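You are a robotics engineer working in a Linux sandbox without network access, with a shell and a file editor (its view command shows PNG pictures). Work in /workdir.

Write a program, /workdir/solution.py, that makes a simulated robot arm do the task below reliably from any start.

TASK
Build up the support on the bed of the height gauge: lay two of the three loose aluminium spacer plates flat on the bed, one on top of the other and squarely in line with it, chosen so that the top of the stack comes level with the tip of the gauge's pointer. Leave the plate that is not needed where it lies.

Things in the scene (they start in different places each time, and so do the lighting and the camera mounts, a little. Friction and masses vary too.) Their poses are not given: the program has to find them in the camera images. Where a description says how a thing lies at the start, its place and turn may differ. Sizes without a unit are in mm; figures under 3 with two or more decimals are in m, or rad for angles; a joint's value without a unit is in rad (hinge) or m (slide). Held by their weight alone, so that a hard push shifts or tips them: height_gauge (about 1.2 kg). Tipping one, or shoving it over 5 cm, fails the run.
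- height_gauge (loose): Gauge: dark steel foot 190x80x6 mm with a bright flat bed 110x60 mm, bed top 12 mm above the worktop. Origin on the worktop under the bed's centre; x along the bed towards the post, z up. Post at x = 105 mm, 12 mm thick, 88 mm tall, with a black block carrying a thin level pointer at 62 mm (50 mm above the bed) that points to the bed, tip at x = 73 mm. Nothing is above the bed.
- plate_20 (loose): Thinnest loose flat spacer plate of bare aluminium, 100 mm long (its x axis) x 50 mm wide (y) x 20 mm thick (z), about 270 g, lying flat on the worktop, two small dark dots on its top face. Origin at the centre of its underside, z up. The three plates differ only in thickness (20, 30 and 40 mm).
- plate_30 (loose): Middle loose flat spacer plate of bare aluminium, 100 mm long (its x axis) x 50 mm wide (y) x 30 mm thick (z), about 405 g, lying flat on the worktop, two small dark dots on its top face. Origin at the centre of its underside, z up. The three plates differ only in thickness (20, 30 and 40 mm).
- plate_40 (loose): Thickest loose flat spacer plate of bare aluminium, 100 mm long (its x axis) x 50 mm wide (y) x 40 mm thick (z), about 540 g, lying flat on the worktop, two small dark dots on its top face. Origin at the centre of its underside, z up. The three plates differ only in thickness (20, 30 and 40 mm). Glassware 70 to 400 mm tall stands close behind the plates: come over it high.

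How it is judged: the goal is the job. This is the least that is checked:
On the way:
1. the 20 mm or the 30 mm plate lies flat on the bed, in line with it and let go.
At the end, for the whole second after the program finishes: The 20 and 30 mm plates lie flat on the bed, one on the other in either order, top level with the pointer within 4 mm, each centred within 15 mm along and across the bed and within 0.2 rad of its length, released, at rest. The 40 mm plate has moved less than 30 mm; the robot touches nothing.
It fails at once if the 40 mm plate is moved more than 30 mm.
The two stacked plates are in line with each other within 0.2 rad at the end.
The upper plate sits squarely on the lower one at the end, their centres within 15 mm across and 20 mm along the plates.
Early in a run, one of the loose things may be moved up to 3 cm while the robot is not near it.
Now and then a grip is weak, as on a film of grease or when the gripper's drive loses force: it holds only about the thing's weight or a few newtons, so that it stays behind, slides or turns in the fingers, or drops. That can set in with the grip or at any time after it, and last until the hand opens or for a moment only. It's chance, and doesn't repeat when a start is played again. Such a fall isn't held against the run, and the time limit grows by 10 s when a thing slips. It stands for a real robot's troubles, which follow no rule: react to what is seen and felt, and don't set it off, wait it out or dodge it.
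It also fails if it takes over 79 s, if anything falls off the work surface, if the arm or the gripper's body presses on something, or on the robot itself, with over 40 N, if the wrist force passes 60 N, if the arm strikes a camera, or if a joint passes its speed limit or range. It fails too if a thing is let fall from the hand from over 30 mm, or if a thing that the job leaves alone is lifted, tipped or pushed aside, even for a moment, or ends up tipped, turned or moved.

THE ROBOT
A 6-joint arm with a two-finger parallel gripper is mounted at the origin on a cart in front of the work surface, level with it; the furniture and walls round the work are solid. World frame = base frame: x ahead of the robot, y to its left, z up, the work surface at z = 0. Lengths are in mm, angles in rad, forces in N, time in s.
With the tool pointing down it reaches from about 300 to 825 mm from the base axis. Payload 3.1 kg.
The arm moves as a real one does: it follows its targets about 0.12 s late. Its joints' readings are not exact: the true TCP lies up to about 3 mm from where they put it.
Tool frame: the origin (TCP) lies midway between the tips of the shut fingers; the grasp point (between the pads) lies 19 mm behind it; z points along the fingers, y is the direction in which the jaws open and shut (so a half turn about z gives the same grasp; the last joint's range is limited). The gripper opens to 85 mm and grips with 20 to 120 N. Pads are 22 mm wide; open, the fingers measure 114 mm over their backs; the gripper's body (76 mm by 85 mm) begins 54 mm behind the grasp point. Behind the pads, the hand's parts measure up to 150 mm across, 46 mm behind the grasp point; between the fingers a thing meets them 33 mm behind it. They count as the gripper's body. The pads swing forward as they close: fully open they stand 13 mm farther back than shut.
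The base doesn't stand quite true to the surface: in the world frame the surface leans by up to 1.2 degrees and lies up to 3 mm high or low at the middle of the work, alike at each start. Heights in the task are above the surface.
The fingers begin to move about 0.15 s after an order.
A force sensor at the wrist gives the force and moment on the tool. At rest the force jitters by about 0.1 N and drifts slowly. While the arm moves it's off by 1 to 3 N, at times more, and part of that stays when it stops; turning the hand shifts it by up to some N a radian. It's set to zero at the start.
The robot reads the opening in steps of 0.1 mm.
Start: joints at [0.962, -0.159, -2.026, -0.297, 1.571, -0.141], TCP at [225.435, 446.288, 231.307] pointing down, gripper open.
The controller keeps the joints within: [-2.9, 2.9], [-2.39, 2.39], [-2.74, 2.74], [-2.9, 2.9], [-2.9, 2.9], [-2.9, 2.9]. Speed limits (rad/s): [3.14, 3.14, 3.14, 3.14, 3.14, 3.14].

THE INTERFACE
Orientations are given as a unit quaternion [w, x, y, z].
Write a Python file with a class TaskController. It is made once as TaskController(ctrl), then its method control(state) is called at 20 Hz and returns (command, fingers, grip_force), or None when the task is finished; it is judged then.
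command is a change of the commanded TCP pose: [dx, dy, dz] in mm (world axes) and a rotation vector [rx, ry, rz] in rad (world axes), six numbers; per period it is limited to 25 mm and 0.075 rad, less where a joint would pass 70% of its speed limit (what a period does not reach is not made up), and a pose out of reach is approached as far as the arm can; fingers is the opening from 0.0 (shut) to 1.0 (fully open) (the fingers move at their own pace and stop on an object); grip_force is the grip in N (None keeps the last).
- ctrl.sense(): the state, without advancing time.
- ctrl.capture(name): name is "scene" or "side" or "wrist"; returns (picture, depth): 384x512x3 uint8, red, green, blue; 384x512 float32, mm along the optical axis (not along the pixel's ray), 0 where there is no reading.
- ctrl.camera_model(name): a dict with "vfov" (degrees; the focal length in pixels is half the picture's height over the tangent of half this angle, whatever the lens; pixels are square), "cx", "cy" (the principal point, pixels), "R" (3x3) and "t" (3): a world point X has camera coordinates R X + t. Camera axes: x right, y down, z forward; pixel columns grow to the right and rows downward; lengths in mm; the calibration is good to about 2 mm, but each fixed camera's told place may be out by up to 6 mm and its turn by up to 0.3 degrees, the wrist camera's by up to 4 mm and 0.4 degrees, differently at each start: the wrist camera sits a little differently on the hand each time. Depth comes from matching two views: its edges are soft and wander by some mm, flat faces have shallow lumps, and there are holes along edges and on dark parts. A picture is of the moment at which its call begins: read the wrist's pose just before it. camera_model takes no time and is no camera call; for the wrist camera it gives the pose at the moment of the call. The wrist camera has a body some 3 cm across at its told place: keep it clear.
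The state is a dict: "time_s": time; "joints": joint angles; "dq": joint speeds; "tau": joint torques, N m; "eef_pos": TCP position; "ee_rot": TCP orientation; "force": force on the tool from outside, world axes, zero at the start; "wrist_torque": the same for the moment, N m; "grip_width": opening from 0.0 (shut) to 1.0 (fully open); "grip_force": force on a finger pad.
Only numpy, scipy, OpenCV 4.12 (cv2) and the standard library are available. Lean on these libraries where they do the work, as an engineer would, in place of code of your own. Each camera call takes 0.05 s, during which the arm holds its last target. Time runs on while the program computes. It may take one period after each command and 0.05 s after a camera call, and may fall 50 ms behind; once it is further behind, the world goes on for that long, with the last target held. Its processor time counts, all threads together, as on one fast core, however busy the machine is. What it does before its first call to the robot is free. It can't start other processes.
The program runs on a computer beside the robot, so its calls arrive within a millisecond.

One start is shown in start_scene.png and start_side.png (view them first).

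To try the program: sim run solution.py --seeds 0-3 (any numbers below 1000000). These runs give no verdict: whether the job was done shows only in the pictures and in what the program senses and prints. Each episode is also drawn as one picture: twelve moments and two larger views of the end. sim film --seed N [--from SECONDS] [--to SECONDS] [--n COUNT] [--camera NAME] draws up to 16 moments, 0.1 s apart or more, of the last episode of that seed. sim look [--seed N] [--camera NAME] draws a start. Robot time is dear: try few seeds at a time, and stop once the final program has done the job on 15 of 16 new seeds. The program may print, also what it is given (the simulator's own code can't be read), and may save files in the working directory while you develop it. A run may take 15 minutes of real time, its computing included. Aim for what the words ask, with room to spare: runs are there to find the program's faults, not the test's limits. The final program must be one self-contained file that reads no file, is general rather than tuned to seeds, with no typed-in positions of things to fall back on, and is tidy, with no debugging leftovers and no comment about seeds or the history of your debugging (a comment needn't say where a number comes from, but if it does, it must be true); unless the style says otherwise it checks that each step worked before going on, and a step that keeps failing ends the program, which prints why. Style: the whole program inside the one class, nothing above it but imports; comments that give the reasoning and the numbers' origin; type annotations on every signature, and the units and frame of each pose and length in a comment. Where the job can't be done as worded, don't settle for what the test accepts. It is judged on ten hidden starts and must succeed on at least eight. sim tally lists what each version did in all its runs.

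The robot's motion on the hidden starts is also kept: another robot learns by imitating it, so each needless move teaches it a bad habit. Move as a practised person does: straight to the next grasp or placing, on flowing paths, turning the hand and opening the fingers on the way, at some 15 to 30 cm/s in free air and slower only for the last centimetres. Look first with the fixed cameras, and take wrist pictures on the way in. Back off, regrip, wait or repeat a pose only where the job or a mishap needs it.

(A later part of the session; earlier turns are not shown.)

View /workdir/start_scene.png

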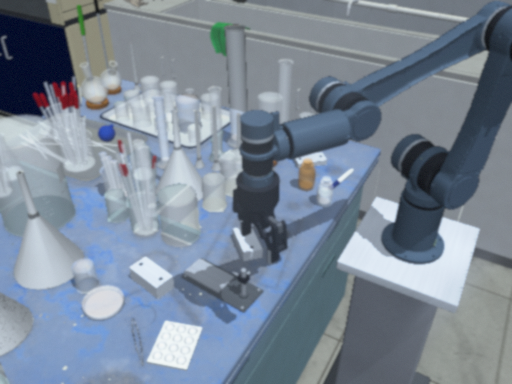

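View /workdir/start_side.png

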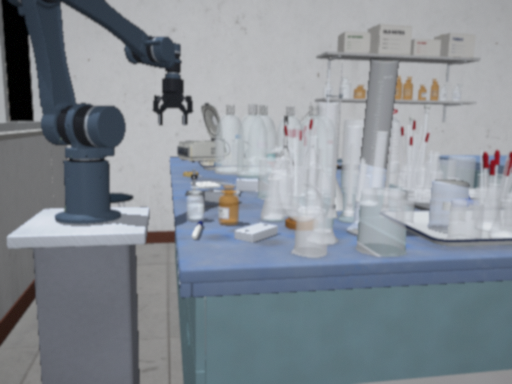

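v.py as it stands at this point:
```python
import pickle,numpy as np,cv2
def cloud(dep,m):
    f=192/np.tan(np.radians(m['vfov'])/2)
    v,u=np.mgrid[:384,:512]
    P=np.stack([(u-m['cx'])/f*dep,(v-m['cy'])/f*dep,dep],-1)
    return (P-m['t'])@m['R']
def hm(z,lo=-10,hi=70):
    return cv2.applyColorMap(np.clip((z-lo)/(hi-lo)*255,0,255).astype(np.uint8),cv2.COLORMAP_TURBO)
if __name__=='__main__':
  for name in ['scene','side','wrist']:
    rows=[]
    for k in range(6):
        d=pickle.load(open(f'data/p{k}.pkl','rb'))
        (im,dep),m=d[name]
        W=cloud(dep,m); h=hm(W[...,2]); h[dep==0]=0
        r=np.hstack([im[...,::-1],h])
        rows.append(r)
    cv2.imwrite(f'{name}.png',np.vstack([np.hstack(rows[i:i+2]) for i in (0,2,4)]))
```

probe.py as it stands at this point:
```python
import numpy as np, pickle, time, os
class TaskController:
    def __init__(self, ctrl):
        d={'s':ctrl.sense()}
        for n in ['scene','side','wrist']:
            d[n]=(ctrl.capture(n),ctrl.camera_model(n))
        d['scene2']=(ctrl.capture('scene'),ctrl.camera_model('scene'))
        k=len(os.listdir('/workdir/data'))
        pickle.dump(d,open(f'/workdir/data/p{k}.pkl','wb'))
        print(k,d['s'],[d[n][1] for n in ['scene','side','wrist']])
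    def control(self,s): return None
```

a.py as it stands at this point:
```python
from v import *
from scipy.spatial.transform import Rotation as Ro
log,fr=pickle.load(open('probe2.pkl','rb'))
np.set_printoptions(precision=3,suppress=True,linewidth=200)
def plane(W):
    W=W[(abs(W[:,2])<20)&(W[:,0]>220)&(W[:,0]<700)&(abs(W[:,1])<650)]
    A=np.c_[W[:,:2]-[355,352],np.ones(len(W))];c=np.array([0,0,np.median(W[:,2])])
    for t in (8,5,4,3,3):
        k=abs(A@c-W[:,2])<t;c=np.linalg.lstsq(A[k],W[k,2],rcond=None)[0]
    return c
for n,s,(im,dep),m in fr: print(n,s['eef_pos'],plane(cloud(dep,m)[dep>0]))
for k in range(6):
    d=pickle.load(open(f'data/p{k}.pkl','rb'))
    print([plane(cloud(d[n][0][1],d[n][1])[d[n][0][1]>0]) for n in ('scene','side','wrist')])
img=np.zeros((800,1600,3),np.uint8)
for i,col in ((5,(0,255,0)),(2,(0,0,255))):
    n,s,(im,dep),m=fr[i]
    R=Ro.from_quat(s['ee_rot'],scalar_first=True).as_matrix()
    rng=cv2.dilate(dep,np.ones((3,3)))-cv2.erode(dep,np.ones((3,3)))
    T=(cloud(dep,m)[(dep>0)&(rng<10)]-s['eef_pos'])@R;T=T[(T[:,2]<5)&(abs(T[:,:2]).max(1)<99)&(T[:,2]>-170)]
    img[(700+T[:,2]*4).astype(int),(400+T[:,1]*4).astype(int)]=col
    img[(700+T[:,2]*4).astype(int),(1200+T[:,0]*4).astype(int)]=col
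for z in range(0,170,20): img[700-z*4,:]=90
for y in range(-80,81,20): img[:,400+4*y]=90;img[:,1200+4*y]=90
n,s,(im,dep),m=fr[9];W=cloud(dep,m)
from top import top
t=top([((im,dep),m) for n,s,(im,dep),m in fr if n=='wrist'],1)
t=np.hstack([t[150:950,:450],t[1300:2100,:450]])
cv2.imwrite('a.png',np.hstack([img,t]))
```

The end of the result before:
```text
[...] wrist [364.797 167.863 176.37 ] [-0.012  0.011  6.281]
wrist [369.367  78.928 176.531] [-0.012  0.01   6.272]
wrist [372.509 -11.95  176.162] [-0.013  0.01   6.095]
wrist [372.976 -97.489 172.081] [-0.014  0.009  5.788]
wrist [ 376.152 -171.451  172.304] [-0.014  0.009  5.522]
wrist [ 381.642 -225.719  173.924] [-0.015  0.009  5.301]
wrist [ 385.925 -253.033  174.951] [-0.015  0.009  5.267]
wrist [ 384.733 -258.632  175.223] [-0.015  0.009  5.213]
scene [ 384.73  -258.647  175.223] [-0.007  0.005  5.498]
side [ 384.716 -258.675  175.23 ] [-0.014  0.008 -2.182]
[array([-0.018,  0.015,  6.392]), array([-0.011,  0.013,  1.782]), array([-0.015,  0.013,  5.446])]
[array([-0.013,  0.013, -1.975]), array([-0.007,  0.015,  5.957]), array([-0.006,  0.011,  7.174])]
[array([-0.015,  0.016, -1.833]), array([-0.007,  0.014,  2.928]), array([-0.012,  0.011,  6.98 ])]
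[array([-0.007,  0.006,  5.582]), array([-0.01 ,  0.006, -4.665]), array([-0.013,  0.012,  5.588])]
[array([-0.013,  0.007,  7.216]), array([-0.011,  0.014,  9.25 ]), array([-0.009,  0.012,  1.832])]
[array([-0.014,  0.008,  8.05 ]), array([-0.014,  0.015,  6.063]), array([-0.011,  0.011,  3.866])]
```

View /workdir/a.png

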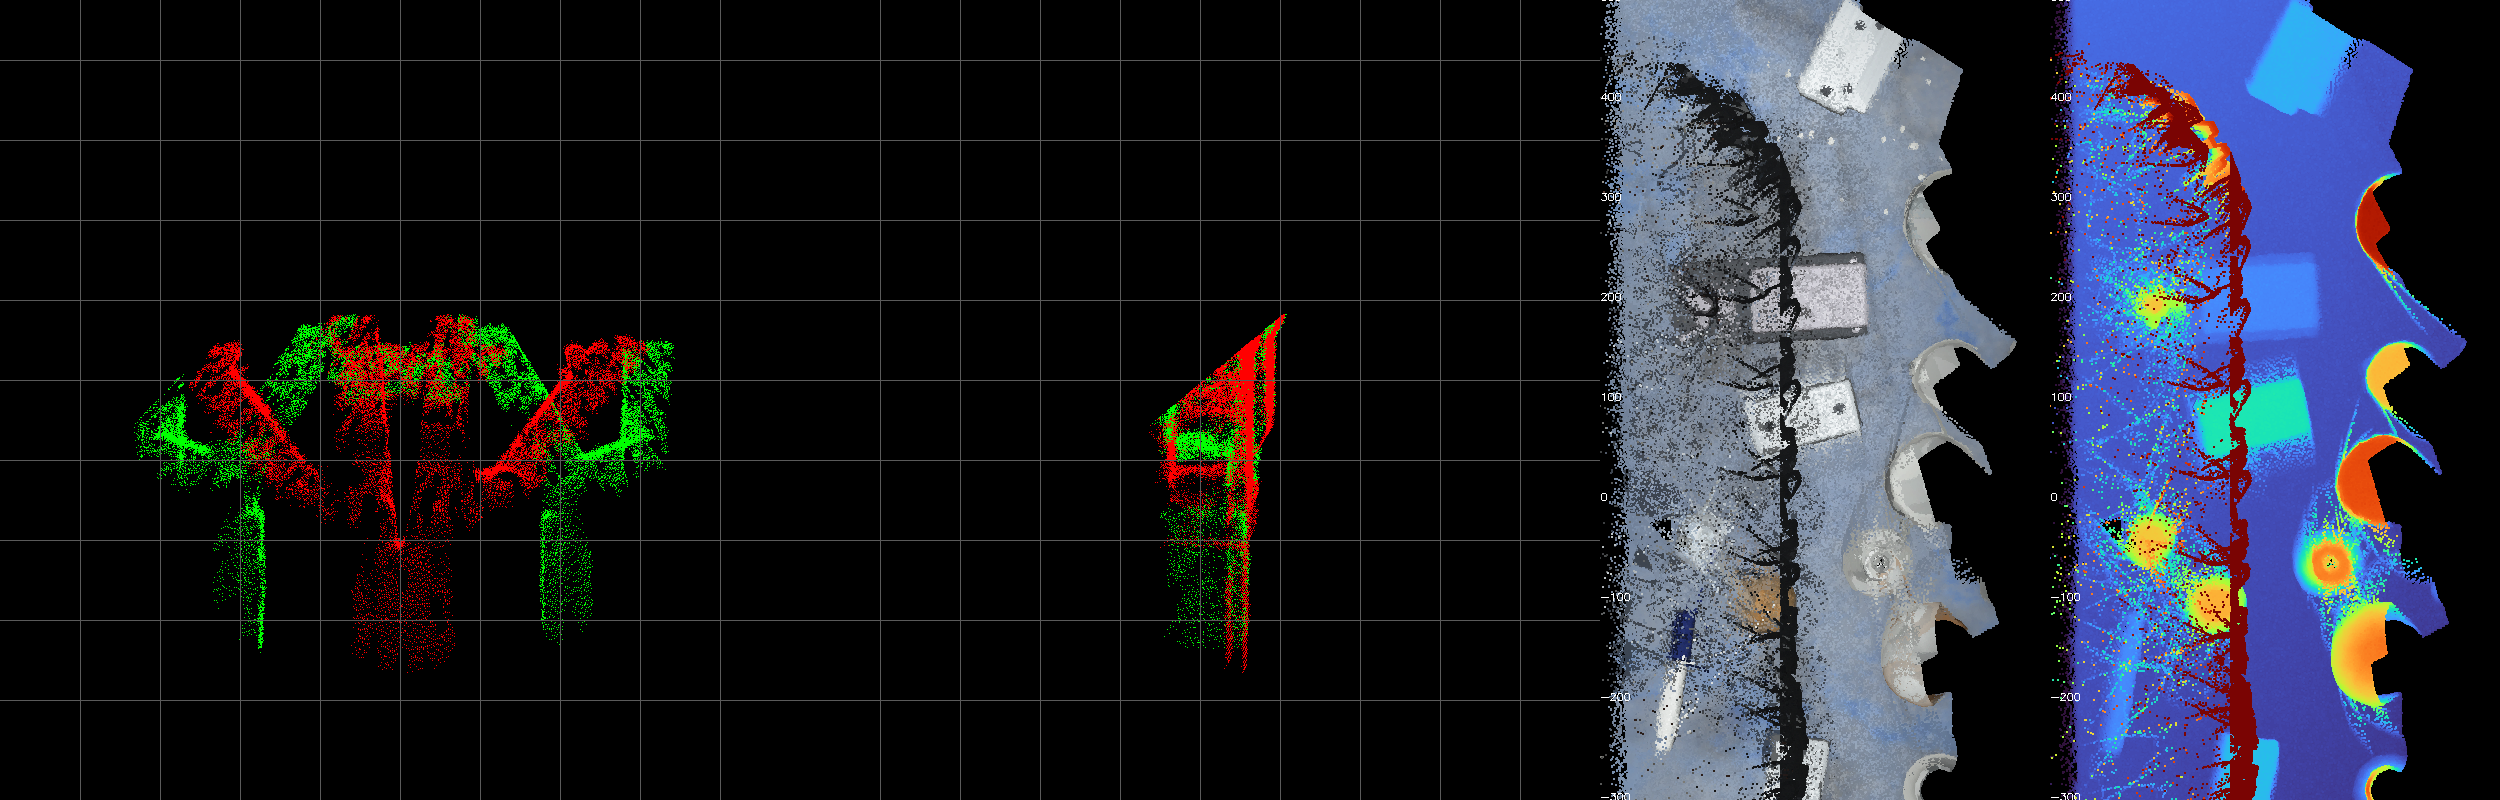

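```bash
cd /workdir; cat > solution.py <<'E'
"""Stack the 20 and 30 mm spacer plates on the bed of the height gauge."""
from collections import deque
from dataclasses import dataclass
from typing import Any, Generator, Optional

import cv2
import numpy as np
from scipy.spatial.transform import Rotation


class TaskController:
    """Finds the plates and the bed by depth, then picks, carries and lays two plates.

    The pointer is 50 mm above the bed, and of 20, 30 and 40 only 20 + 30 makes 50.

    Conventions. Lengths are in mm, angles in rad, forces in N, times in s.
    - A *frame* is a 4x4 matrix into the world frame unless its comment says otherwise.
    - A *face frame* lies at the centre of a thing's top face, x along it, z up.
    - The *hand frame* is the tool frame turned half round its x axis: origin at the
      TCP, y along the jaws' travel, z up towards the wrist.
    - A *pose* is a frame written as [x, y, z, yaw, tilt x, tilt y], world axes. The
      yaw is not wrapped, so that it tells how far the last joint is wound.
    - A *height* is measured from the bench top, which leans in the world frame.
    - A thing's *key* is the height of its top face when it stands on the bench.
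    """

    Command = tuple[list[float], float, float]
    Steps = Generator[Command, None, None]

    # The things, from the task's description.
    BED = 12
    NEEDED = (20, 30)
    SPARE = 40
    HALF = {12: (55.0, 30.0), 20: (50.0, 25.0), 30: (50.0, 25.0), 40: (50.0, 25.0)}  # mm
    FOOT = (-58.0, 132.0, 40.0)  # x from, x to, half width; mm, bed's frame, from wrist pictures

    # The robot, from its description.
    PERIOD = 0.05
    LAG = 0.17  # from sending a target to being there: one period and the 0.12 s lag
    STROKE = 85.0
    # The controller's first target (pose, world). The first reading lies some mm off it.
    START = (225.435, 446.288, 231.307, 0.962 + 0.141, 0.0, 0.0)

    # Map of the bench: cells of 5 mm over the reach ahead of the robot (world x, y).
    CELL = 5.0
    CORNER = (130.0, -650.0)
    SHAPE = (146, 270)
    UNSEEN = 100.0  # height assumed where no camera has looked: above the post and small bottles

    # Motion.
    SPEED = 270.0  # mm/s, within the 15 to 30 cm/s asked for
    ACCEL = 900.0  # mm/s^2; a tenth of gravity, so it adds little to the load on the grip
    LEVER = 210.0  # mm of travel that count as much as a radian of turn, so at most 1.3 rad/s
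    COLUMN = 10.0  # mm from the goal within which the hand may sink; about the fingers' play
    HEADROOM = 20.0  # mm kept above whatever is passed over
    CREEP = 12.0  # mm/s at touch-down; times LAG and the arm's 14 N/mm (measured) is under 30 N
    GRIP = 30.0  # N; over seven times the heavier plate's weight
    OPENING = 72.0  # mm; 11 mm of play a side covers the camera's and the arm's errors

    class Mishap(Exception):
        """A step went wrong in a way that another try may mend."""

    @dataclass
    class Face:
        """What is known of a thing's top face."""

        frame: np.ndarray  # face frame, world, mm
        score: float  # how well it matched, 1 being a perfect and whole sight of it
        exact: bool = False  # its outline has been measured with the wrist camera

    @dataclass
    class View:
        """One picture with what is worked out from it."""

        wrist: bool
        lens: np.ndarray  # 3x4, world point (mm) to homogeneous pixel
        eye: np.ndarray  # camera centre, world, mm
        grey: np.ndarray
        depth: np.ndarray  # mm along the optical axis, 0 without a reading
        outside: np.ndarray  # the same with the robot and its load blanked out
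        points: np.ndarray  # of every second pixel, world, mm
        solid: np.ndarray  # which of the points are true surface, not robot or blurred edge
        bench: np.ndarray  # (a, b, c): bench top at z = a x + b y + c, world, mm
        peaks: np.ndarray  # greatest height seen in each map cell, mm

    def __init__(self, ctrl: Any) -> None:
        cv2.setNumThreads(1)  # all threads' time is charged, so more of them gain nothing
        self.ctrl = ctrl
        self.cells = np.moveaxis(np.indices(self.SHAPE), 0, -1) * self.CELL + self.CORNER  # world xy
        self.heights = np.full(self.SHAPE, self.UNSEEN, np.float32)  # upper bound per cell, mm
        self.padded = self.heights  # the same, widened by a safety margin
        self.bench = np.zeros(3)
        self.stencils = {key: self._stencils(key) for key in self.HALF}
        self.faces: dict[int, TaskController.Face] = {}
        self.stack: list[int] = []  # plates found to lie right on the bed, lowest first
        self.load: Optional[int] = None  # key of the plate in the hand
        self.held = np.eye(4)  # its face frame in the hand frame, mm
        self.fallen: dict[int, np.ndarray] = {}  # where each lost plate was last held, world, mm

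        self.pose = np.array(self.START)  # where the hand is wanted now
        self.velocity = np.zeros(6)  # of that pose, per second
        self.sent = self.pose.copy()  # sum of all commands
        self.bias = np.zeros(6)  # how far the arm stands off its commands (joint friction)
        self.trail: deque = deque([(0.0, self.sent)], maxlen=12)  # (time, sent)
        self.forces: deque = deque(maxlen=8)  # upward force on the hand, latest last
        self.opening = self.STROKE
        self.owed = 0.0  # s of travel to make up after a picture
        self.state = ctrl.sense()
        self.steps = self._job()

    def control(self, state: dict) -> Optional[Command]:
        """Give the next command, or None when the job is done or given up."""
        self.state = state
        self.forces.append(float(state["force"][2]))
        return next(self.steps, None)

    # ------------------------------------------------------------------ the job

    def _job(self) -> Steps:
        """Lay one plate after the other, trying again after a mishap."""
        self._look_round(("scene", "side"), map_too=True)
        self._look()
        for _ in range(9):  # two tries are needed; nine just about fit in the time limit
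            try:
                key = self._next_plate()
                yield from self._find(key)
                if not self._seated(key, self._support()):
                    yield from self._pick(key)
                    yield from self._lay(key)
                    yield from self._inspect(key)
                self.stack.append(key)
                if len(self.stack) == len(self.NEEDED):
                    print("Done: the stack is in line with the bed and level with the pointer.")
                    return
            except self.Mishap as mishap:
                reason = str(mishap)
                print(f"{self.state['time_s']:.1f} s: {reason}")
                if self.load is not None:
                    break
        yield from self._halt()
        print(f"Giving up: {reason}")

    def _support(self) -> int:
        """Key of the thing that the next plate goes on."""
        return self.stack[-1] if self.stack else self.BED

    def _next_plate(self) -> int:
        """Key of the plate to fetch: one that has fallen, otherwise the nearer one."""
        if self.stack and not self._seated(self.stack[0], self.BED):
            self.stack.clear()  # it has been knocked out of line since it was laid
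        todo = [key for key in self.NEEDED if key not in self.stack]

        def distance(key: int) -> float:
            if key in self.fallen:
                return 0.0
            if key not in self.faces:
                return np.inf
            return float(np.linalg.norm(self.faces[key].frame[:2, 3] - self.pose[:2]))

        return min(todo, key=distance)

    def _seated(self, key: int, support: int) -> bool:
        """Whether a plate lies flat, centred and in line on the support and over the bed."""
        if any(k not in self.faces or not self.faces[k].exact for k in (key, support, self.BED)):
            return False
        for under, rise in ((support, key), (self.BED, key + (support if support != self.BED else 0))):
            # The plate in the frame of what is under it. The limits are about half the
            # job's 15 mm and 0.2 rad, and 3 of its 4 mm in height.
            offset = np.linalg.inv(self.faces[under].frame) @ self.faces[key].frame
            if (np.abs(offset[:2, 3]).max() > 8.0 or abs(offset[1, 0]) > 0.1
                    or abs(offset[2, 3] - rise) > 3.0 or offset[2, 2] < np.cos(0.05)):
                return False
        return True

    def _find(self, key: int) -> Steps:
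        """Make sure that a thing's place is known, searching for it only if need be."""
        if key in self.faces:
            return
        stations = []  # (x, y) of the TCP, world, mm
        if key in self.fallen:
            stations.append(self.fallen[key][:2])
        else:
            self._look_round(("scene", "side"))
        # Then along the bench at mid reach; from 180 mm up a picture is over 500 mm wide.
        side = 1.0 if self.pose[1] > 0.0 else -1.0
        stations += [400.0 * np.array([np.cos(a), side * np.sin(a)]) for a in (0.1, -0.7, 0.9)]
        for x, y in stations:
            yaw = self.pose[3] if key in self.fallen and abs(self._wind(self.pose)) < 2.0 else np.arctan2(y, x)
            goal = np.array([x, y, 180.0, yaw, 0.0, 0.0])
            ticks = 0
            while key not in self.faces:
                ticks += 1
                arrived = self._gap(goal) < self.COLUMN and self.pose[2] > goal[2] - 5.0
                picture = ticks % 7 == 0
                yield self._fly(goal, arch=0.0, picture=picture)
                self._check_grip()
                if picture:
                    self._look()
                    if arrived:
                        break
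            if key in self.faces:
                return
        raise self.Mishap(f"no {self._name(key)} is to be seen lying flat")

    def _pick(self, key: int) -> Steps:
        """Fly to a plate, measuring it on the way in, and grip it across its width."""
        yield from self._approach(key)
        self.opening = 0.0
        widths: deque = deque(maxlen=2)
        for tick in range(30):
            yield self._send(self.pose)
            if tick == 0 and self.BED not in self.faces:
                self._look_round(("scene",))  # the arm has left the place where it hid the gauge
            widths.append(self._width())
            if tick > 3 and np.ptp(widths) < 0.3 and widths[-1] < 58.0:
                break
        face = self.faces.pop(key)
        if abs(self._width() - 2 * self.HALF[key][1]) > 5.0:
            self.opening = self.OPENING
            self.fallen[key] = face.frame[:3, 3]
            raise self.Mishap(f"the fingers shut to {self._width():.0f} mm on the {self._name(key)}")
        self.load = key
        self.held = np.linalg.inv(self._hand()) @ face.frame
        self.held[1, 3] = 0.0  # the jaws have centred it
        self._look()

    def _lay(self, key: int) -> Steps:
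        """Carry the plate to its support, set it down by feel and let go."""
        support = self._support()
        try:
            yield from self._find(support)
            yield from self._approach(support)
        except self.Mishap:
            if self.load is None:  # dropped: stop, and let it come to rest before looking
                yield from self._halt(0.4)
                self._look()
            raise
        # Take back what the commands have run ahead of the arm, so that it stops pressing.
        self.pose[2] = self.state["eef_pos"][2] + 0.5
        self.velocity[:] = 0.0
        self.opening = 66.0  # 8 mm a side frees the plate and keeps the hand slim
        for _ in range(30):
            yield self._send(self.pose)
            if self._width() > 54.0:
                break
        else:
            raise self.Mishap("the fingers do not open")
        self.faces[key] = self.Face(self._hand() @ self.held, 0.0)
        self.load = None

    def _inspect(self, key: int) -> Steps:
        """Draw the fingers up off the plate and see that it lies as it should."""
        last = bool(self.stack)
        top = self.faces[key].frame[2, 3]  # world z, mm
        goal = self.pose.copy()
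        goal[2] = top + 60.0
        # After the first plate the rise flows on into the next flight; after the last it ends.
        while self.pose[2] < (goal[2] - 1.0 if last else top - 8.0):
            yield self._fly(goal)
        if last:
            yield from self._halt(self.LAG)
        self._look(key)
        if not self._seated(key, self._support()):
            raise self.Mishap(f"the {self._name(key)} does not lie squarely on the {self._name(self._support())}")

    def _approach(self, key: int) -> Steps:
        """Bring the open fingers round a plate, or the load down onto a support.

        A picture is taken each time the way left has halved and a last one just above the
        goal, as things may have been moved and the load may have slid in the fingers.
        """
        laying = self.load is not None
        goal = self._goal(key)
        # A load is first lifted clear, even if it only has to be moved a little.
        lift_to = self.pose[2] + self.HEADROOM if laying else -np.inf  # world z, mm
        next_gap, last_picture, last_look, blind = min(0.6 * self._gap(goal), 330.0), -np.inf, False, 0
        deadline = self.state["time_s"] + 12.0  # about three times the longest flight
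        while self.state["time_s"] < deadline:
            gap, above = self._gap(goal), self.pose[2] - goal[2]
            sure = self.faces[key].exact
            if self.pose[2] > lift_to:
                lift_to = -np.inf
            ready = sure and lift_to < 0.0 and (laying or self._width() > self.opening - 4.0)
            sinking = ready and gap < self.COLUMN
            waited = self.state["time_s"] - last_picture
            if sinking:
                picture = not last_look and above < 45.0
            else:
                picture = waited > 0.3 and (gap < next_gap and gap > 25.0 or not sure and gap < 250.0)
            hover = 0.0 if ready else 40.0 if sure else 90.0
            yield self._fly(goal, hover=hover, picture=picture, press=laying)
            self._check_grip()

            if sinking:
                left = self.state["eef_pos"][2] - goal[2]  # mm still to go, by the arm's reading
                push = self.forces[-1] - float(np.median(self.forces))
                # The sensor is off by up to 3 N in motion but far less at a creep.
                touched = push > (2.5 if laying and left < 4.0 else 8.0)
                if laying and (touched and left < 22.0 or left < -6.0):
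                    return  # a plate can slide down about 20 mm in the fingers and still be held
                if touched:
                    yield from self._back_off()
                    if not laying:
                        raise self.Mishap(f"the hand met something beside the {self._name(key)}")
                    last_look = False
                    continue
                if not laying and self.pose[2] - goal[2] < 0.5 and self._gap(goal) < 1.0:
                    return
            if picture:
                self._look(key)
                next_gap, last_picture, last_look = 0.45 * gap, self.state["time_s"], sinking
                if key not in self.faces:
                    yield from self._find(key)
                blind += not self.faces[key].exact and gap < self.COLUMN
                if blind > 3:
                    self.fallen[key] = self.faces.pop(key).frame[:3, 3]
                    raise self.Mishap(f"the {self._name(key)} cannot be made out from above")
                goal = self._goal(key, settled=sinking)
        raise self.Mishap(f"the hand does not get to the {self._name(key)}")

    def _check_grip(self) -> None:
        """Notice a lost plate: the fingers then shut past its 50 mm."""
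        if self.load is not None and self._width() < 44.0:
            key, self.load = self.load, None
            self.fallen[key] = self.state["eef_pos"].copy()
            self.opening = self.OPENING
            raise self.Mishap(f"the {self._name(key)} slipped out of the fingers")

    def _back_off(self) -> Steps:
        """Rise 30 mm from an unexpected touch and look again."""
        self.pose[2] = self.state["eef_pos"][2] + 2.0
        self.velocity[:] = 0.0
        goal = self.pose + [0.0, 0.0, 30.0, 0.0, 0.0, 0.0]
        while self.pose[2] < goal[2] - 1.0:
            yield self._fly(goal)
        self._look()

    def _name(self, key: int) -> str:
        return "gauge's bed" if key == self.BED else f"{key} mm plate"

    # ------------------------------------------------------------------ choosing the hand's pose

    def _goal(self, key: int, settled: bool = False) -> np.ndarray:
        """Hand pose (world) to grip a plate or, with a load, to lay it on a support.

        Of the ways to do it, take the one with least turning that keeps the hand and its
        camera clear of the neighbours. Once `settled` the way chosen is only kept up to date.
        """
        face = self.faces[key].frame
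        half_turn = np.diag([-1.0, -1.0, 1.0, 1.0])
        if self.load is None:
            # With the TCP 4 mm above the plate's underside the fingertips, which stand 3 mm
            # back at this width, clear it by 7 mm: more than the camera's 4 mm error. A
            # plate that has fallen askew or among other things may need a higher grip.
            options = [(self._shift(along, 0.0, 4.0 - key + higher), opening,
                        0.5 * abs(along) + 1.5 * higher + 0.8 * (self.OPENING - opening))
                       for along in (0.0, -12.0, 12.0, -24.0, 24.0)
                       for higher in (0.0, 6.0) for opening in (self.OPENING, 63.0)]
        else:
            options = [(self._shift(0.0, 0.0, self.load) @ np.linalg.inv(self.held), 66.0, 0.0)]
        if settled and self.load is None:
            options = [self.option]

        # Tops of the map cells round about, without the thing itself; world, mm.
        near = np.linalg.norm(self.cells - face[:2, 3], axis=-1) < 130.0
        tops = np.c_[self.cells[near], self.heights[near] + self._level(self.bench, self.cells[near])]
        local = self._into(face, tops)
        itself = (np.abs(local[:, :2]) < np.add(self.HALF[key], 8.0)).all(axis=1) & (local[:, 2] < 16.0)
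        tops = tops[~itself & (local[:, 2] > -max(key, 20.0) - 6.0)]

        best_cost, best = np.inf, self.pose
        for option in options:
            grip, opening, penalty = option
            if penalty >= best_cost:
                continue
            for frame in (face @ grip, face @ half_turn @ grip):
                pose = self._to_pose(frame, self.pose[3])
                if abs(self._wind(pose)) > 2.7:  # the joint stops at 2.9
                    pose[3] += 2 * np.pi * np.sign(self._wind(pose))
                if abs(self._wind(pose)) > 2.7:
                    continue
                # A radian of turn costs as much as a millimetre short of 10 mm clearance;
                # what is left below 4 mm is within the errors and costs much more.
                clearance = self._clearance(frame, opening, tops) if self.faces[key].exact else 10.0
                cost = (penalty + 8.0 * abs(pose[3] - self.pose[3])
                        + 3.0 * max(10.0 - clearance, 0.0) + 10.0 * max(4.0 - clearance, 0.0))
                if settled:
                    cost = abs(pose[3] - self.pose[3])
                if cost < best_cost:
                    best_cost, best, self.option, self.room = cost, pose, option, clearance
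        if self.load is None:
            self.opening = self.option[1]
        return best

    def _parts(self, opening: float) -> np.ndarray:
        """The hand as boxes open to the top: rows of x, y, half x, half y, underside.

        Hand frame, mm; from the robot's description and the wrist camera's view of the hand.
        """
        pad = opening / 2 + 7.25
        return np.array([[0.0, pad, 12.0, 7.25, 3.0], [0.0, -pad, 12.0, 7.25, 3.0],
                         [0.0, 0.0, 20.0, opening / 2 + 30.0, 50.0],  # finger links
                         [0.0, 0.0, 20.0, 72.0, 65.0],  # knuckles
                         [0.0, 0.0, 42.0, 44.0, 73.0],  # body and wrist
                         [76.0, 15.0, 17.0, 17.0, 125.0]])  # camera

    def _clearance(self, hand: np.ndarray, opening: float, tops: np.ndarray) -> float:
        """Least gap (mm, negative if they overlap) from a hand frame's parts to world points."""
        parts, local = self._parts(opening), self._into(hand, tops)[:, None]
        beside = (np.abs(local[..., :2] - parts[:, :2]) - parts[:, 2:4]).max(axis=-1)
        below = 1.6 * (parts[:, 4] - local[..., 2])  # heights are better known than outlines
        return float(np.maximum(beside, below).min(initial=np.inf))

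    def _wind(self, pose: np.ndarray) -> float:
        """The last joint's angle at a pose. The start pose shows the wrist 70 mm off the arm's plane."""
        return float(np.arctan2(pose[1], pose[0]) - np.arcsin(70.0 / np.hypot(*pose[:2])) - pose[3])

    # ------------------------------------------------------------------ motion

    def _gap(self, goal: np.ndarray) -> float:
        """Way left to a pose, in mm, counting travel over the bench or turning, not height."""
        rest = goal - self.pose
        return float(max(np.hypot(*rest[:2]), self.LEVER * np.linalg.norm(rest[3:])))

    def _floor(self, poses: np.ndarray) -> np.ndarray:
        """Lowest world z (mm) of the TCP that keeps hand and load clear, for each of some poses."""
        parts = self._parts(max(self._width(), self.opening))
        grid = np.stack(np.meshgrid(np.linspace(-1, 1, 5), np.linspace(-1, 1, 7)), -1).reshape(-1, 2)
        under = [np.c_[part[:2] + grid * part[2:4], np.full(len(grid), part[4])] for part in parts]
        if self.load is not None:
            base = np.c_[grid * self.HALF[self.load], np.full(len(grid), -self.load)]
            under.append(self._out_of(self.held, base))
        turns = (Rotation.from_rotvec(np.c_[poses[:, 4:], np.zeros(len(poses))])
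                 * Rotation.from_euler("z", poses[:, 3])).as_matrix()
        reach = np.einsum("nij,kj->nki", turns, np.vstack(under))  # from the TCP, world axes
        places = reach[..., :2] + poses[:, None, :2]
        row, column, _ = self._cell(places)
        needed = self.padded[row, column] + self._level(self.bench, places) - reach[..., 2]
        return needed.max(axis=1) + self.HEADROOM

    def _fly(self, goal: np.ndarray, hover: float = 0.0, arch: float = 80.0,
             picture: bool = False, press: bool = False) -> Command:
        """One period of flight towards a hand pose (world).

        Seen from above the way is straight. The hand rises over what the map shows on it,
        at least `arch` mm above a far goal, and comes in on a parabola that ends upright.
        It stays `hover` mm above the goal, or with `press` creeps on below it. A picture
        stops the target for a period; half of that is made up before it and half after.
        """
        step = self.PERIOD + self.owed + (self.PERIOD / 2 if picture else 0.0)
        self.owed = self.PERIOD / 2 if picture else 0.0
        rest, gap = goal - self.pose, self._gap(goal)
        rest[2] = 0.0
        above = self.pose[2] - goal[2]
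        speed = min(self.SPEED, self._braking(gap, step))
        wanted_z = goal[2] + hover
        if gap > self.COLUMN or hover > 0.0:
            ahead = np.linspace(0.0, 1.0, int(gap / 10.0) + 2)
            floor = self._floor(self.pose + ahead[:, None] * rest)
            wanted_z = max(wanted_z, floor.max(), goal[2] + min(arch, 9.0 * np.sqrt(gap)))
            # Come to no place sooner than the hand can have climbed over it. The last
            # 6 mm of headroom are not waited for.
            short = floor - 6.0 - self.pose[2]
            if short.max() > 0.0:
                run = np.maximum(ahead[short > 0.0] * gap - 10.0, 0.0)
                speed = min(speed, (run / (short[short > 0.0] / 180.0 + 0.1)).min())
        elif press:
            wanted_z -= 12.0

        wanted = rest / max(gap, 1e-6) * speed
        climb = wanted_z - self.pose[2]
        wanted[2] = np.sign(climb) * min(self.SPEED, self._braking(abs(climb), step))
        if climb < 0.0:
            landing = (self.CREEP if press else 35.0) + 4.5 * max(above, 0.0)
            parabola = speed * above / (2 * gap) if gap > 1.5 else np.inf
            wanted[2] = -min(-wanted[2], landing, max(parabola, self.CREEP))
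        wanted *= min(1.0, 1.1 * self.SPEED / max(np.linalg.norm(wanted[:3]), 1e-6))
        self._accelerate(wanted, step)
        if gap < self.COLUMN:
            self._learn_bias()
        return self._send(self.pose + self.velocity * step)

    def _braking(self, distance: float, step: float) -> float:
        """Speed (mm/s) from which a gentle stop takes `distance` mm, in periods of `step` s."""
        brake = 0.75 * self.ACCEL
        return min(np.sqrt((brake * step / 2) ** 2 + 2 * brake * distance) - brake * step / 2, distance / step)

    def _accelerate(self, wanted: np.ndarray, step: float) -> None:
        """Bring the velocity (pose per second) towards the wanted one for `step` s."""
        change = wanted - self.velocity
        most = self.ACCEL * step
        level = max(np.hypot(*change[:2]), self.LEVER * np.linalg.norm(change[3:]), most)
        change[[0, 1, 3, 4, 5]] *= most / level
        change[2] = np.clip(change[2], -most, most)
        self.velocity += change

    def _halt(self, rest: float = 0.0) -> Steps:
        """Brake, and stand until `rest` s have passed since the call."""
        until = self.state["time_s"] + rest
        while np.abs(self.velocity).max() > 1e-6 or self.state["time_s"] < until:
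            self._accelerate(np.zeros(6), self.PERIOD)
            yield self._send(self.pose + self.velocity * self.PERIOD)

    def _learn_bias(self) -> None:
        """Joint friction leaves the arm some mm off its targets: measure that on the slow axes."""
        times, targets = zip(*self.trail)
        then = self.state["time_s"] - self.LAG
        expected, earlier = (np.array([np.interp(t, times, axis) for axis in np.transpose(targets)])
                             for t in (then, then - self.PERIOD))
        scale = np.array([1.0, 1.0, 1.0, self.LEVER, self.LEVER, self.LEVER])
        slow = np.abs(expected - earlier) * scale / self.PERIOD < 50.0
        slow[2] = False  # height is found by touch or has room to spare
        error = self._to_pose(self._hand(), self.pose[3]) - expected
        self.bias += 0.25 * slow * (error - self.bias)

    def _send(self, pose: np.ndarray) -> Command:
        """The command that takes the arm to a hand pose (world), within one period's limits."""
        self.pose = pose
        change = pose - self.bias - self.sent
        # The controller drops what exceeds 25 mm, 0.075 rad or 0.11 rad on a joint; here
        # it is kept for the next period.
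        winding = abs(self._wind(self.sent + change) - self._wind(self.sent))
        change /= max(1.0, np.linalg.norm(change[:3]) / 23.0, np.linalg.norm(change[3:]) / 0.073, winding / 0.1)
        turn = self._to_frame(self.sent + change)[:3, :3] @ self._to_frame(self.sent)[:3, :3].T
        self.sent = self.sent + change
        self.trail.append((self.state["time_s"], self.sent))
        command = [*change[:3], *Rotation.from_matrix(turn).as_rotvec()]
        return command, self.opening / self.STROKE, self.GRIP

    def _width(self) -> float:
        """The fingers' opening, mm."""
        return self.state["grip_width"] * self.STROKE

    def _hand(self) -> np.ndarray:
        """The hand frame as the arm reads it (world, mm)."""
        frame = self._shift(*self.state["eef_pos"])
        frame[:3, :3] = Rotation.from_quat(self.state["ee_rot"], scalar_first=True).as_matrix() * [1, -1, -1]
        return frame

    # ------------------------------------------------------------------ looking

    def _look_round(self, cameras: tuple[str, ...], map_too: bool = False) -> None:
        """Get rough places from the fixed cameras for whatever is not yet known."""
        views = [self._view(name) for name in cameras]
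        for view in views if map_too else ():
            self._update_map(view)
        for key in self.HALF:
            if key not in self.faces and key != self.load:
                face = self._search(views, key, key)
                if face is not None:
                    self.faces[key] = face

    def _look(self, target: Optional[int] = None) -> None:
        """Take a wrist picture and bring the load, the things and the map up to date."""
        view = self._view("wrist")
        self.bench = view.bench
        self._update_map(view)
        if self.load is not None:
            self._measure_load(view)
        for key in sorted(self.HALF, key=lambda k: k != target):
            if key == self.load or key in self.fallen:
                continue
            if key != self.BED or not (self.stack or self._covered(self.BED)):
                self._track(view, key)
        for key in list(self.fallen):
            self._find_fallen(view, key)

    def _covered(self, key: int) -> bool:
        """Whether a plate is known to lie on this thing and hide it."""
        if key not in self.faces:
            return False
        offsets = [self._into(self.faces[key].frame, face.frame[:3, 3]) for face in self.faces.values()]
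        return any(abs(x) < 60.0 and abs(y) < 35.0 and z > 10.0 for x, y, z in offsets)

    def _view(self, camera: str) -> View:
        """Take a picture, blank out the robot and find the bench top in it."""
        self.state = self.ctrl.sense()
        model = self.ctrl.camera_model(camera)
        colour, depth = self.ctrl.capture(camera)
        wrist = camera == "wrist"
        depth = cv2.medianBlur(depth, 3)  # also fills the single-pixel holes
        focal = depth.shape[0] / 2 / np.tan(np.radians(model["vfov"]) / 2)
        lens = np.array([[focal, 0.0, model["cx"]], [0.0, focal, model["cy"]], [0.0, 0.0, 1.0]])
        lens = lens @ np.c_[model["R"], model["t"]]
        back = np.linalg.inv(np.vstack([lens, [0.0, 0.0, 0.0, 1.0]]))
        coarse = depth[::2, ::2]
        rows, columns = 2 * np.indices(coarse.shape, np.float32)
        points = cv2.transform(cv2.merge([columns * coarse, rows * coarse, coarse]), back[:3])

        hand = self._hand()
        x, y, z = cv2.split(cv2.transform(points, np.linalg.inv(hand)[:3]))
        if wrist:
            robot = (z > -3.0) & (np.abs(x) < np.where(z > 60.0, 46.0, 24.0)) & (np.abs(y) < 80.0)
            if self.load is not None:  # with room for the plate to have slid or turned
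                robot |= ((np.abs(x - self.held[0, 3]) < 60.0) & (np.abs(y) < 32.0)
                          & (z > self.held[2, 3] - self.load - 6.0))
        else:  # the hand, and the arm above the line from the base to it
            reach = np.hypot(*hand[:2, 3])
            along = (points[..., 0] * hand[0, 3] + points[..., 1] * hand[1, 3]) / reach
            across = (points[..., 1] * hand[0, 3] - points[..., 0] * hand[1, 3]) / reach
            robot = (z > -15.0) & (along < reach + 110.0) & (np.abs(across) < 170.0)
        robot = cv2.dilate((robot & (coarse > 0)).astype(np.uint8), np.ones((5, 5), np.uint8))
        outside = np.where(cv2.resize(robot, depth.shape[::-1], interpolation=cv2.INTER_NEAREST), 0, depth)

        # A soft edge gives points in mid-air; they show as a steep jump in depth.
        square = np.ones((3, 3), np.uint8)
        jump = cv2.morphologyEx(outside, cv2.MORPH_GRADIENT, square)[::2, ::2]
        solid = (outside[::2, ::2] > 0) & (jump < (0.035 if wrist else 0.025) * coarse)
        row, column, on_map = self._cell(points[..., :2])
        solid &= on_map
        bench = self._fit_bench(points[solid][::7], 2.0 if wrist else 5.0)
        peaks = np.zeros(self.SHAPE, np.float32)
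        height = (points[..., 2] - self._level(bench, points)).astype(np.float32)
        raised = solid & (height > (4.0 if wrist else 12.0))  # above each camera's noise
        np.maximum.at(peaks, (row[raised], column[raised]), height[raised])
        grey = cv2.cvtColor(colour, cv2.COLOR_RGB2GRAY)
        return self.View(wrist, lens, back[:3, 3], grey, depth, outside, points, solid, bench, peaks)

    def _fit_bench(self, points: np.ndarray, noise: float) -> np.ndarray:
        """The bench plane (see View.bench) among world points whose heights scatter by `noise` mm."""
        # A lean of 1.2 degrees and the cameras' errors keep the bench within 20 mm of z = 0.
        points = points[np.abs(points[:, 2]) < 20.0].astype(float)
        if len(points) < 200:
            return self.bench
        terms, plane = np.c_[points[:, :2], np.ones(len(points))], self.bench.copy()
        plane[2] += np.percentile(points[:, 2] - terms @ plane, 30)  # things only ever add height
        for band in (4.0, 2.0, 1.0, 1.0) if not self.bench.any() else (1.2, 1.0, 1.0):
            close = np.abs(points[:, 2] - terms @ plane) < band * noise
            plane = np.linalg.lstsq(terms[close], points[close, 2], rcond=None)[0]
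        return plane

    def _pixels(self, view: View, points: np.ndarray, image: np.ndarray) -> tuple[np.ndarray, np.ndarray]:
        """An image's values (0 out of view) at world points (mm), and the points' own depths."""
        u, v, w = cv2.split(cv2.transform(points.reshape(points.shape[0], -1, 3).astype(np.float32), view.lens))
        w = np.maximum(w, 1.0)
        values = cv2.remap(image, u / w, v / w, cv2.INTER_NEAREST, borderMode=cv2.BORDER_CONSTANT)
        return values.reshape(points.shape[:-1]), w.reshape(points.shape[:-1])

    def _hits(self, view: View, points: np.ndarray, depth: np.ndarray) -> np.ndarray:
        """Where the lines of sight through world points meet a surface (world, mm; NaN if unknown)."""
        measured, own = self._pixels(view, points, depth)
        return view.eye + (points - view.eye) * np.where(measured > 0, measured / own, np.nan)[..., None]

    def _update_map(self, view: View) -> None:
        """Lower each cell as far as the camera sees through it, and raise it to what is seen in it."""
        nearest = cv2.erode(view.outside, np.ones((3, 3), np.uint8))
        noise = 3.0 if view.wrist else 12.0  # mm of depth
        # The wrist camera is trusted only round about itself.
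        near = np.abs(self.cells - view.eye[:2]).max(axis=-1) < (300.0 if view.wrist else np.inf)
        places, heights = self.cells[near], self.heights[near]
        ground = self._level(view.bench, places)
        active = np.flatnonzero(heights > 0.0)
        for level in (np.inf, 85.0, 70.0, 56.0, 45.0, 35.0, 25.0, 16.0, 8.0):
            test = active if level == np.inf else active[heights[active] > level]
            if len(test):
                tried = np.minimum(heights[test], level)
                points = np.resize(np.c_[places[test], ground[test] + tried], (len(test) // 200 + 1, 200, 3))
                measured, own = self._pixels(view, points, nearest)
                free = (measured > own + noise).ravel()[:len(test)]
                heights[test[free]] = np.where(tried[free] > 8.0, tried[free], 0.0)
                active = np.setdiff1d(active, test[~free], assume_unique=True)
        self.heights[near] = heights
        self.heights = np.maximum(self.heights, view.peaks)
        # 12 mm to spare sideways; this also closes the gaps between the hand's sample points.
        self.padded = cv2.dilate(self.heights, np.ones((5, 5), np.uint8))

    def _stencils(self, key: int) -> list[tuple[float, np.ndarray, Optional[np.ndarray]]]:
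        """(yaw, face, foot) for every 15 degrees: weights on map cells about a thing's centre.

        `face` is positive on the top face and negative on a 10 mm rim; `foot` marks the
        gauge's dark foot. The outline fit takes up the 7.5 degrees that may be left.
        """
        size = 28 if key == self.BED else 14
        grid = (np.moveaxis(np.indices((2 * size + 1,) * 2), 0, -1) - size) * self.CELL
        stencils = []
        for yaw in np.arange(24 if key == self.BED else 12) * np.pi / 12:
            local = grid @ self._to_frame(np.array([0, 0, 0, yaw, 0, 0]))[:2, :2]
            beyond = (np.abs(local) - self.HALF[key]).max(axis=-1)
            inside = np.clip(0.5 - beyond / self.CELL, 0.0, 1.0)
            face = inside - 0.6 * (np.clip(2.5 - beyond / self.CELL, 0.0, 1.0) - inside)
            foot = None
            if key == self.BED:
                foot = ((local[..., 0] > self.FOOT[0]) & (local[..., 0] < self.FOOT[1])
                        & (np.abs(local[..., 1]) < self.FOOT[2])) * (1.0 - inside)
                foot = (foot / foot.sum() - 0.5 * inside / inside.sum()).astype(np.float32)
            stencils.append((yaw, (face / np.abs(face).sum()).astype(np.float32), foot))
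        return stencils

    def _search(self, views: list[View], key: int, height: float,
                near: Optional[np.ndarray] = None) -> Optional[Face]:
        """Find a level face of a thing's size at a height (mm), to some mm and degrees.

        Each map cell is looked at at that height. A surface there speaks for the face,
        seeing through it speaks against, and being hidden says nothing, so a thing that is
        partly hidden is still found. `near` (world xy, mm) confines the search.
        """
        window = np.abs(self.cells - views[0].eye[:2]).max(axis=-1) < (330.0 if views[0].wrist else np.inf)
        if near is not None:
            window = np.abs(self.cells - near).max(axis=-1) < 170.0
        cut = self._bounds(window, 0)
        cells = self.cells[cut]
        evidence, dark = np.zeros((2, *cells.shape[:2]), np.float32)
        for view in views:
            points = np.dstack([cells, self._level(view.bench, cells) + height])
            hits = self._hits(view, points, view.outside)
            off = hits[..., 2] - self._level(view.bench, hits) - height
            band = 3.5 if view.wrist else 5.0  # the faces' heights differ by 8 mm or more
            votes = 1.0 * (np.abs(off) < band) - (off < -band)
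            tall = view.peaks[cut] > height + 14.0  # a wall passes through every height below its top
            votes[cv2.dilate(tall.astype(np.uint8), np.ones((3, 3), np.uint8)).astype(bool) & (votes > 0)] = -1.0
            evidence += votes
            if key == self.BED:
                grey = self._pixels(view, points - [0.0, 0.0, 6.0], view.grey)[0]
                low = np.abs(off) < 16.0
                if low.any():
                    dark += low * np.clip(4.0 * (0.9 - grey / np.median(grey[low])), -0.5, 1.0)
        evidence = np.clip(evidence, -1.0, 1.0)
        for other, face in self.faces.items():  # a plate on the bed is as high as a thicker one
            if other != key and face.exact and abs(self._height(face.frame) - height) < 6.0:
                local = (cells - face.frame[:2, 3]) @ face.frame[:2, :2]
                evidence[(np.abs(local) < np.add(self.HALF[other], 5.0)).all(axis=-1)] = 0.0
        patches = cv2.blur((evidence > 0).astype(np.float32), (5, 5)) > 0.7
        if not patches.any():
            return None
        cut = self._bounds(patches, 27 if key == self.BED else 16)
        cells, evidence, dark = cells[cut], evidence[cut], np.clip(dark[cut], -0.5, 1.0)

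        reach = np.linalg.norm(cells, axis=-1)
        allowed = np.where((reach > 280.0) & (reach < 825.0), 0.0, -np.inf)
        if near is not None:  # things are moved by 30 mm at most; of equal matches take the nearest
            away = np.linalg.norm(cells - near, axis=-1)
            allowed = np.where(away < 55.0, -0.001 * away, -np.inf)
        best = None
        for yaw, face, foot in self.stencils[key]:
            score = cv2.filter2D(evidence, -1, face, borderType=cv2.BORDER_CONSTANT) + allowed
            if foot is not None:
                score = 0.6 * score + 0.4 * cv2.filter2D(dark, -1, foot, borderType=cv2.BORDER_CONSTANT)
            index = np.unravel_index(score.argmax(), score.shape)
            if score[index] > (best.score if best else 0.33):
                bench = views[0].bench
                pose = [*cells[index], self._level(bench, cells[index]) + height, yaw, bench[1], -bench[0]]
                best = self.Face(self._to_frame(np.array(pose)), float(score[index]))
        return best

    def _track(self, view: View, key: int) -> None:
        """Bring a thing's face up to date from a wrist picture."""
        known = self.faces.get(key)
        gone = 0.0  # share of its face that the camera sees straight through
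        if known is not None:
            rise = self._into(known.frame, self._hits(view, self._spread(known.frame, key), view.depth))[..., 2]
            gone, there = np.mean(rise < -5.0), np.mean(np.abs(rise) <= 5.0)
            if gone + there < 0.1:
                return  # out of sight
            fitted = self._fit(view, known.frame, key) if gone < 0.08 else None
            if fitted is not None and (fitted.exact or known.exact):
                self.faces[key] = self.Face(fitted.frame, 1.0, True)
                return
            if known.exact and gone < 0.03:
                return
        if known is not None and known.exact:
            found = self._search([view], key, self._height(known.frame), known.frame[:2, 3])
        else:
            found = self._search([view], key, key)
        if found is not None:
            fitted = self._fit(view, found.frame, key)
            if fitted is not None and fitted.exact:
                self.faces[key] = fitted
            elif known is None or gone > 0.15 or not known.exact and found.score > known.score:
                self.faces[key] = found
        elif gone > 0.4:
            del self.faces[key]

    def _measure_load(self, view: View) -> None:
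        """See how the plate sits in the fingers. The camera's mounting error then cancels in laying it."""
        hand = self._hand()
        fitted = self._fit(view, hand @ self.held, self.load, loose=True)
        if fitted is not None:
            pose = self._to_pose(np.linalg.inv(hand) @ fitted.frame, 0.0)
            pose[4] = 0.0  # flat jaws do not let it roll
            if abs(pose[3]) > np.pi / 2:  # its ends are alike: keep x towards the camera
                pose[3] -= np.pi * np.sign(pose[3])
            self.held = self._to_frame(pose)

    def _find_fallen(self, view: View, key: int) -> None:
        """Look for a lost plate, which may lie at any height and aslant, as a flat patch of its size."""
        smooth = cv2.blur(view.points, (3, 3))
        normals = np.cross(cv2.Sobel(smooth, -1, 0, 1), cv2.Sobel(smooth, -1, 1, 0))
        upward = np.abs(normals[..., 2]) > 0.8 * np.linalg.norm(normals, axis=-1)
        raised = view.points[..., 2] - self._level(view.bench, view.points) > min(key, 20) - 5.0
        mask = cv2.erode((view.solid & upward & raised).astype(np.uint8), np.ones((2, 2), np.uint8))
        count, labels, stats, _ = cv2.connectedComponentsWithStats(mask, connectivity=4)
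        found = []
        for label in range(1, count):
            if stats[label, cv2.CC_STAT_AREA] < 150:
                continue
            patch = view.points[labels == label].astype(float)
            axes = np.linalg.eigh(np.cov(patch.T))[1]
            frame = self._shift(*patch.mean(axis=0))
            up = axes[:, 0] * np.sign(axes[2, 0])
            frame[:3, :3] = np.c_[axes[:, 2], np.cross(up, axes[:, 2]), up]
            centre, sides, angle = cv2.minAreaRect(self._into(frame, patch)[:, :2].astype(np.float32))
            if not (70.0 < max(sides) < 112.0 and 32.0 < min(sides) < 62.0):
                continue
            yaw = np.radians(angle + (0.0 if sides[0] > sides[1] else 90.0))
            fitted = self._fit(view, frame @ self._to_frame(np.array([*centre, 0.0, yaw, 0.0, 0.0])), key)
            if fitted is not None and fitted.exact and all(
                    np.linalg.norm((face.frame - fitted.frame)[:3, 3]) > 15.0 for face in self.faces.values()):
                found.append(fitted)
        if found:
            self.faces[key] = min(found, key=lambda face: np.linalg.norm(face.frame[:2, 3] - self.fallen[key][:2]))
            del self.fallen[key]

    def _spread(self, frame: np.ndarray, key: int) -> np.ndarray:
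        """A grid of world points (mm) on a face frame, 5 mm in from the thing's edges."""
        length, width = np.subtract(self.HALF[key], 5.0)
        x, y = np.meshgrid(np.linspace(-length, length, 25), np.linspace(-width, width, 11))
        return self._out_of(frame, np.dstack([x, y, np.zeros_like(x)]))

    def _fit(self, view: View, frame: np.ndarray, key: int, loose: bool = False) -> Optional[Face]:
        """Measure a face from a guess of its frame (world, mm): first its plane, then its outline.

        The result is exact if edges were seen both along and across it; what no edge shows
        stays as guessed. A `loose` guess may be far out in height and slant.
        """
        half = np.array(self.HALF[key])
        # Stations on the outline with their outward normals; face frame, mm.
        stations, normals = [], []
        for axis, count in ((0, 9), (1, 15)):
            for sign in (-1.0, 1.0):
                for place in np.linspace(-1.0, 1.0, count) * (half[1 - axis] - 6.0):
                    stations.append(np.roll([sign * half[axis], place, 0.0][:2], axis))
                    normals.append(np.roll([sign, 0.0], axis))
        stations, normals = np.c_[stations, np.zeros(len(stations))], np.c_[normals, np.zeros(len(normals))]
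        steps = np.arange(-18.0, 18.0, 0.5)
        lines = stations[:, None] + steps[:, None] * normals[:, None]

        for _ in range(2):
            frame = self._fit_plane(view, frame, key, loose)
            if frame is None:
                return None
            hits = self._into(frame, self._hits(view, self._out_of(frame, lines), view.depth))
            # Going outwards, the edge is where the surface first drops 2.5 mm (under half the
            # bed's 6 mm step), provided that the face itself was seen just before.
            on_face = np.abs(hits[..., 2]) < 2.5
            dropped = (hits[..., 2] <= -2.5) & (np.cumsum(on_face, axis=1) > 0)
            line, first = np.arange(len(lines)), dropped.argmax(axis=1)
            before = on_face[line[:, None], np.maximum(first[:, None] - np.arange(1, 9), 0)]
            good = (first > 7) & (before.sum(axis=1) >= 5)
            if good.sum() < 6:
                return None
            # Where the thing's side is in view, the point seen on it marks the edge better.
            out = np.minimum(steps[first], ((hits[line, first] - stations) * normals).sum(axis=1))[good]
            s, n = stations[good], normals[good]
            # Unknowns: shift x, y, turn, and a widening of the whole outline by the blur.
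            terms = np.c_[n[:, :2], s[:, 0] * n[:, 1] - s[:, 1] * n[:, 0], np.ones(len(s))]
            prior, weights = np.diag([1 / 5.0, 1 / 5.0, 1 / 0.1, 1.0]) ** 2, np.ones(len(s))
            for scale in (6.0, 3.0, 1.5, 1.5):
                move = np.linalg.solve(terms.T * weights @ terms + prior, terms.T * weights @ out)
                weights = 1.0 / (1.0 + ((out - terms @ move) / scale) ** 2)
            frame = frame @ self._to_frame(np.array([move[0], move[1], 0.0, move[2], 0.0, 0.0]))

        agree = np.abs(out - terms @ move) < 2.5
        rise = self._into(frame, self._hits(view, self._spread(frame, key), view.depth))[..., 2]
        if agree.mean() < 0.75 or abs(move[3]) > 3.0 or np.mean(rise < -4.0) > 0.05:
            return None  # not this shape
        ends, sides = np.abs(n[agree, :2]).sum(axis=0)
        return self.Face(frame, 1.0, bool(ends >= 4 and sides >= 8))

    def _fit_plane(self, view: View, frame: np.ndarray, key: int, loose: bool) -> Optional[np.ndarray]:
        """Move a face frame (world, mm) into the plane of the surface seen on it."""
        hits = self._into(frame, self._hits(view, self._spread(frame, key), view.depth)).reshape(-1, 3)
        hits = hits[(np.abs(hits[:, 2]) < (28.0 if loose else 5.0))
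                    & (np.abs(hits[:, :2]) < np.add(self.HALF[key], (10.0, -3.0))).all(axis=1)]
        if len(hits) < 25:
            return None
        terms, plane = np.c_[hits[:, :2], np.ones(len(hits))], np.array([0.0, 0.0, np.median(hits[:, 2])])
        for scale in (8.0, 4.0, 2.0, 1.0, 1.0) if loose else (1.5, 1.0):
            weights = 1.0 / (1.0 + ((hits[:, 2] - terms @ plane) / scale) ** 2) ** 2
            # The damping keeps the guessed slant where only a strip of the face is seen.
            plane = np.linalg.solve(terms.T * weights @ terms + np.diag([400.0, 400.0, 0.0]),
                                    terms.T * weights @ hits[:, 2])
        frame = frame @ self._to_frame(np.array([0.0, 0.0, plane[2], 0.0, plane[1], -plane[0]]))
        pose = self._to_pose(frame, 0.0)
        lean = np.array([view.bench[1], -view.bench[0]])
        if not loose and np.linalg.norm(pose[4:] - lean) < 0.03:
            pose[4:] = lean  # it lies flat, and the large bench shows that slant best
        return self._to_frame(pose)

    # ------------------------------------------------------------------ geometry

    def _cell(self, places: np.ndarray) -> tuple[np.ndarray, np.ndarray, np.ndarray]:
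        """Nearest map row and column for world xy (mm), and whether the place is on the map."""
        row, column = (np.rint((places[..., i] - self.CORNER[i]) / self.CELL).astype(int) for i in (0, 1))
        on_map = (row >= 0) & (row < self.SHAPE[0]) & (column >= 0) & (column < self.SHAPE[1])
        return np.clip(row, 0, self.SHAPE[0] - 1), np.clip(column, 0, self.SHAPE[1] - 1), on_map

    def _height(self, frame: np.ndarray) -> float:
        """Height (mm) of a frame's origin above the bench."""
        return float(frame[2, 3] - self._level(self.bench, frame[:3, 3]))

    @staticmethod
    def _bounds(mask: np.ndarray, margin: int) -> tuple[slice, slice]:
        """The rows and columns that hold a mask, with a margin in cells."""
        left, top, width, height = cv2.boundingRect(mask.astype(np.uint8))
        return (slice(max(top - margin, 0), top + height + margin),
                slice(max(left - margin, 0), left + width + margin))

    @staticmethod
    def _level(bench: np.ndarray, places: np.ndarray) -> np.ndarray:
        """World z (mm) of a bench plane under world points (mm)."""
        return bench[0] * places[..., 0] + bench[1] * places[..., 1] + bench[2]

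    @staticmethod
    def _shift(x: float, y: float, z: float) -> np.ndarray:
        """The frame that is only shifted (mm)."""
        frame = np.eye(4)
        frame[:3, 3] = x, y, z
        return frame

    @staticmethod
    def _into(frame: np.ndarray, points: np.ndarray) -> np.ndarray:
        """Points (mm) given in a frame's parent, expressed in the frame."""
        return (points - frame[:3, 3]) @ frame[:3, :3]

    @staticmethod
    def _out_of(frame: np.ndarray, points: np.ndarray) -> np.ndarray:
        """Points (mm) given in a frame, expressed in its parent."""
        return points @ frame[:3, :3].T + frame[:3, 3]

    @classmethod
    def _to_frame(cls, pose: np.ndarray) -> np.ndarray:
        """The frame of a pose: turned about z by the yaw, then tilted."""
        frame = cls._shift(*pose[:3])
        frame[:3, :3] = (Rotation.from_rotvec([*pose[4:], 0.0]) * Rotation.from_euler("z", pose[3])).as_matrix()
        return frame

    @staticmethod
    def _to_pose(frame: np.ndarray, near_yaw: float) -> np.ndarray:
        """The pose of a frame, with its yaw within half a turn of `near_yaw`."""
        axis = np.array([-frame[1, 2], frame[0, 2], 0.0])
        sine = max(np.linalg.norm(axis), 1e-12)
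        tilt = axis / sine * np.arctan2(sine, frame[2, 2])
        upright = Rotation.from_rotvec(-tilt).as_matrix() @ frame[:3, :3]
        yaw = near_yaw + (np.arctan2(upright[1, 0], upright[0, 0]) - near_yaw + np.pi) % (2 * np.pi) - np.pi
        return np.array([*frame[:3, 3], yaw, *tilt[:2]])
E
cat > off.py <<'E'
import pickle,numpy as np,cv2,time
from solution import TaskController as T
from v import hm
np.set_printoptions(precision=3,suppress=True,linewidth=200)
class C:
    def sense(s): return s.s
    def camera_model(s,n): return s.d[n][1]
    def capture(s,n): return s.d[n][0]
def show(t,tag):
    print(tag,' | '.join('%d %s %.2f h%.1f %s'%(k,'E' if f.exact else 'c',f.score,t._height(f.frame),np.round(t._to_pose(f.frame,0)[[0,1,3]],2)) for k,f in sorted(t.faces.items())))
def pic(t):
    I=cv2.resize(hm(t.heights,0,160),None,fx=2,fy=2,interpolation=0)
    for k,f in t.faces.items():
        a,b=t.HALF[k];P=t._out_of(f.frame,np.array([[a,b,0],[a,-b,0],[-a,-b,0],[-a,b,0]]))
        P=((P[:,:2]-t.CORNER)/5*2+1)[:,::-1]
        cv2.polylines(I,[P.astype(np.int32)],True,(255,255,255) if f.exact else (255,0,255));cv2.putText(I,str(k),tuple(P.mean(0).astype(int)-[8,-4]),0,.35,(255,255,255))
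    return I
if __name__=='__main__':
  o=[]
  for k in range(6):
    c=C();c.d=pickle.load(open(f'data/p{k}.pkl','rb'));c.s=c.d['s']
    t=T(c);t0=time.process_time();t._look_round(('scene','side'),True);t1=time.process_time();show(t,'fix');o.append(pic(t))
    t._look();t2=time.process_time();show(t,'wri');print('  t',t1-t0,t2-t1);o.append(pic(t))
    if k==3:
        log,fr=pickle.load(open('probe2.pkl','rb'))
        for n,s,im,m in fr:
            if n=='wrist':
                c.d={n:(im,m)};c.s=s;t0=time.process_time();t._look();show(t,'   %.2f %.3f'%(s['time_s'],time.process_time()-t0))
        last=pic(t)
  o+= [last]*4
  cv2.imwrite('a.png',np.vstack([np.hstack(o[i:i+4]) for i in range(0,16,4)]))
E
python3 off.py
```

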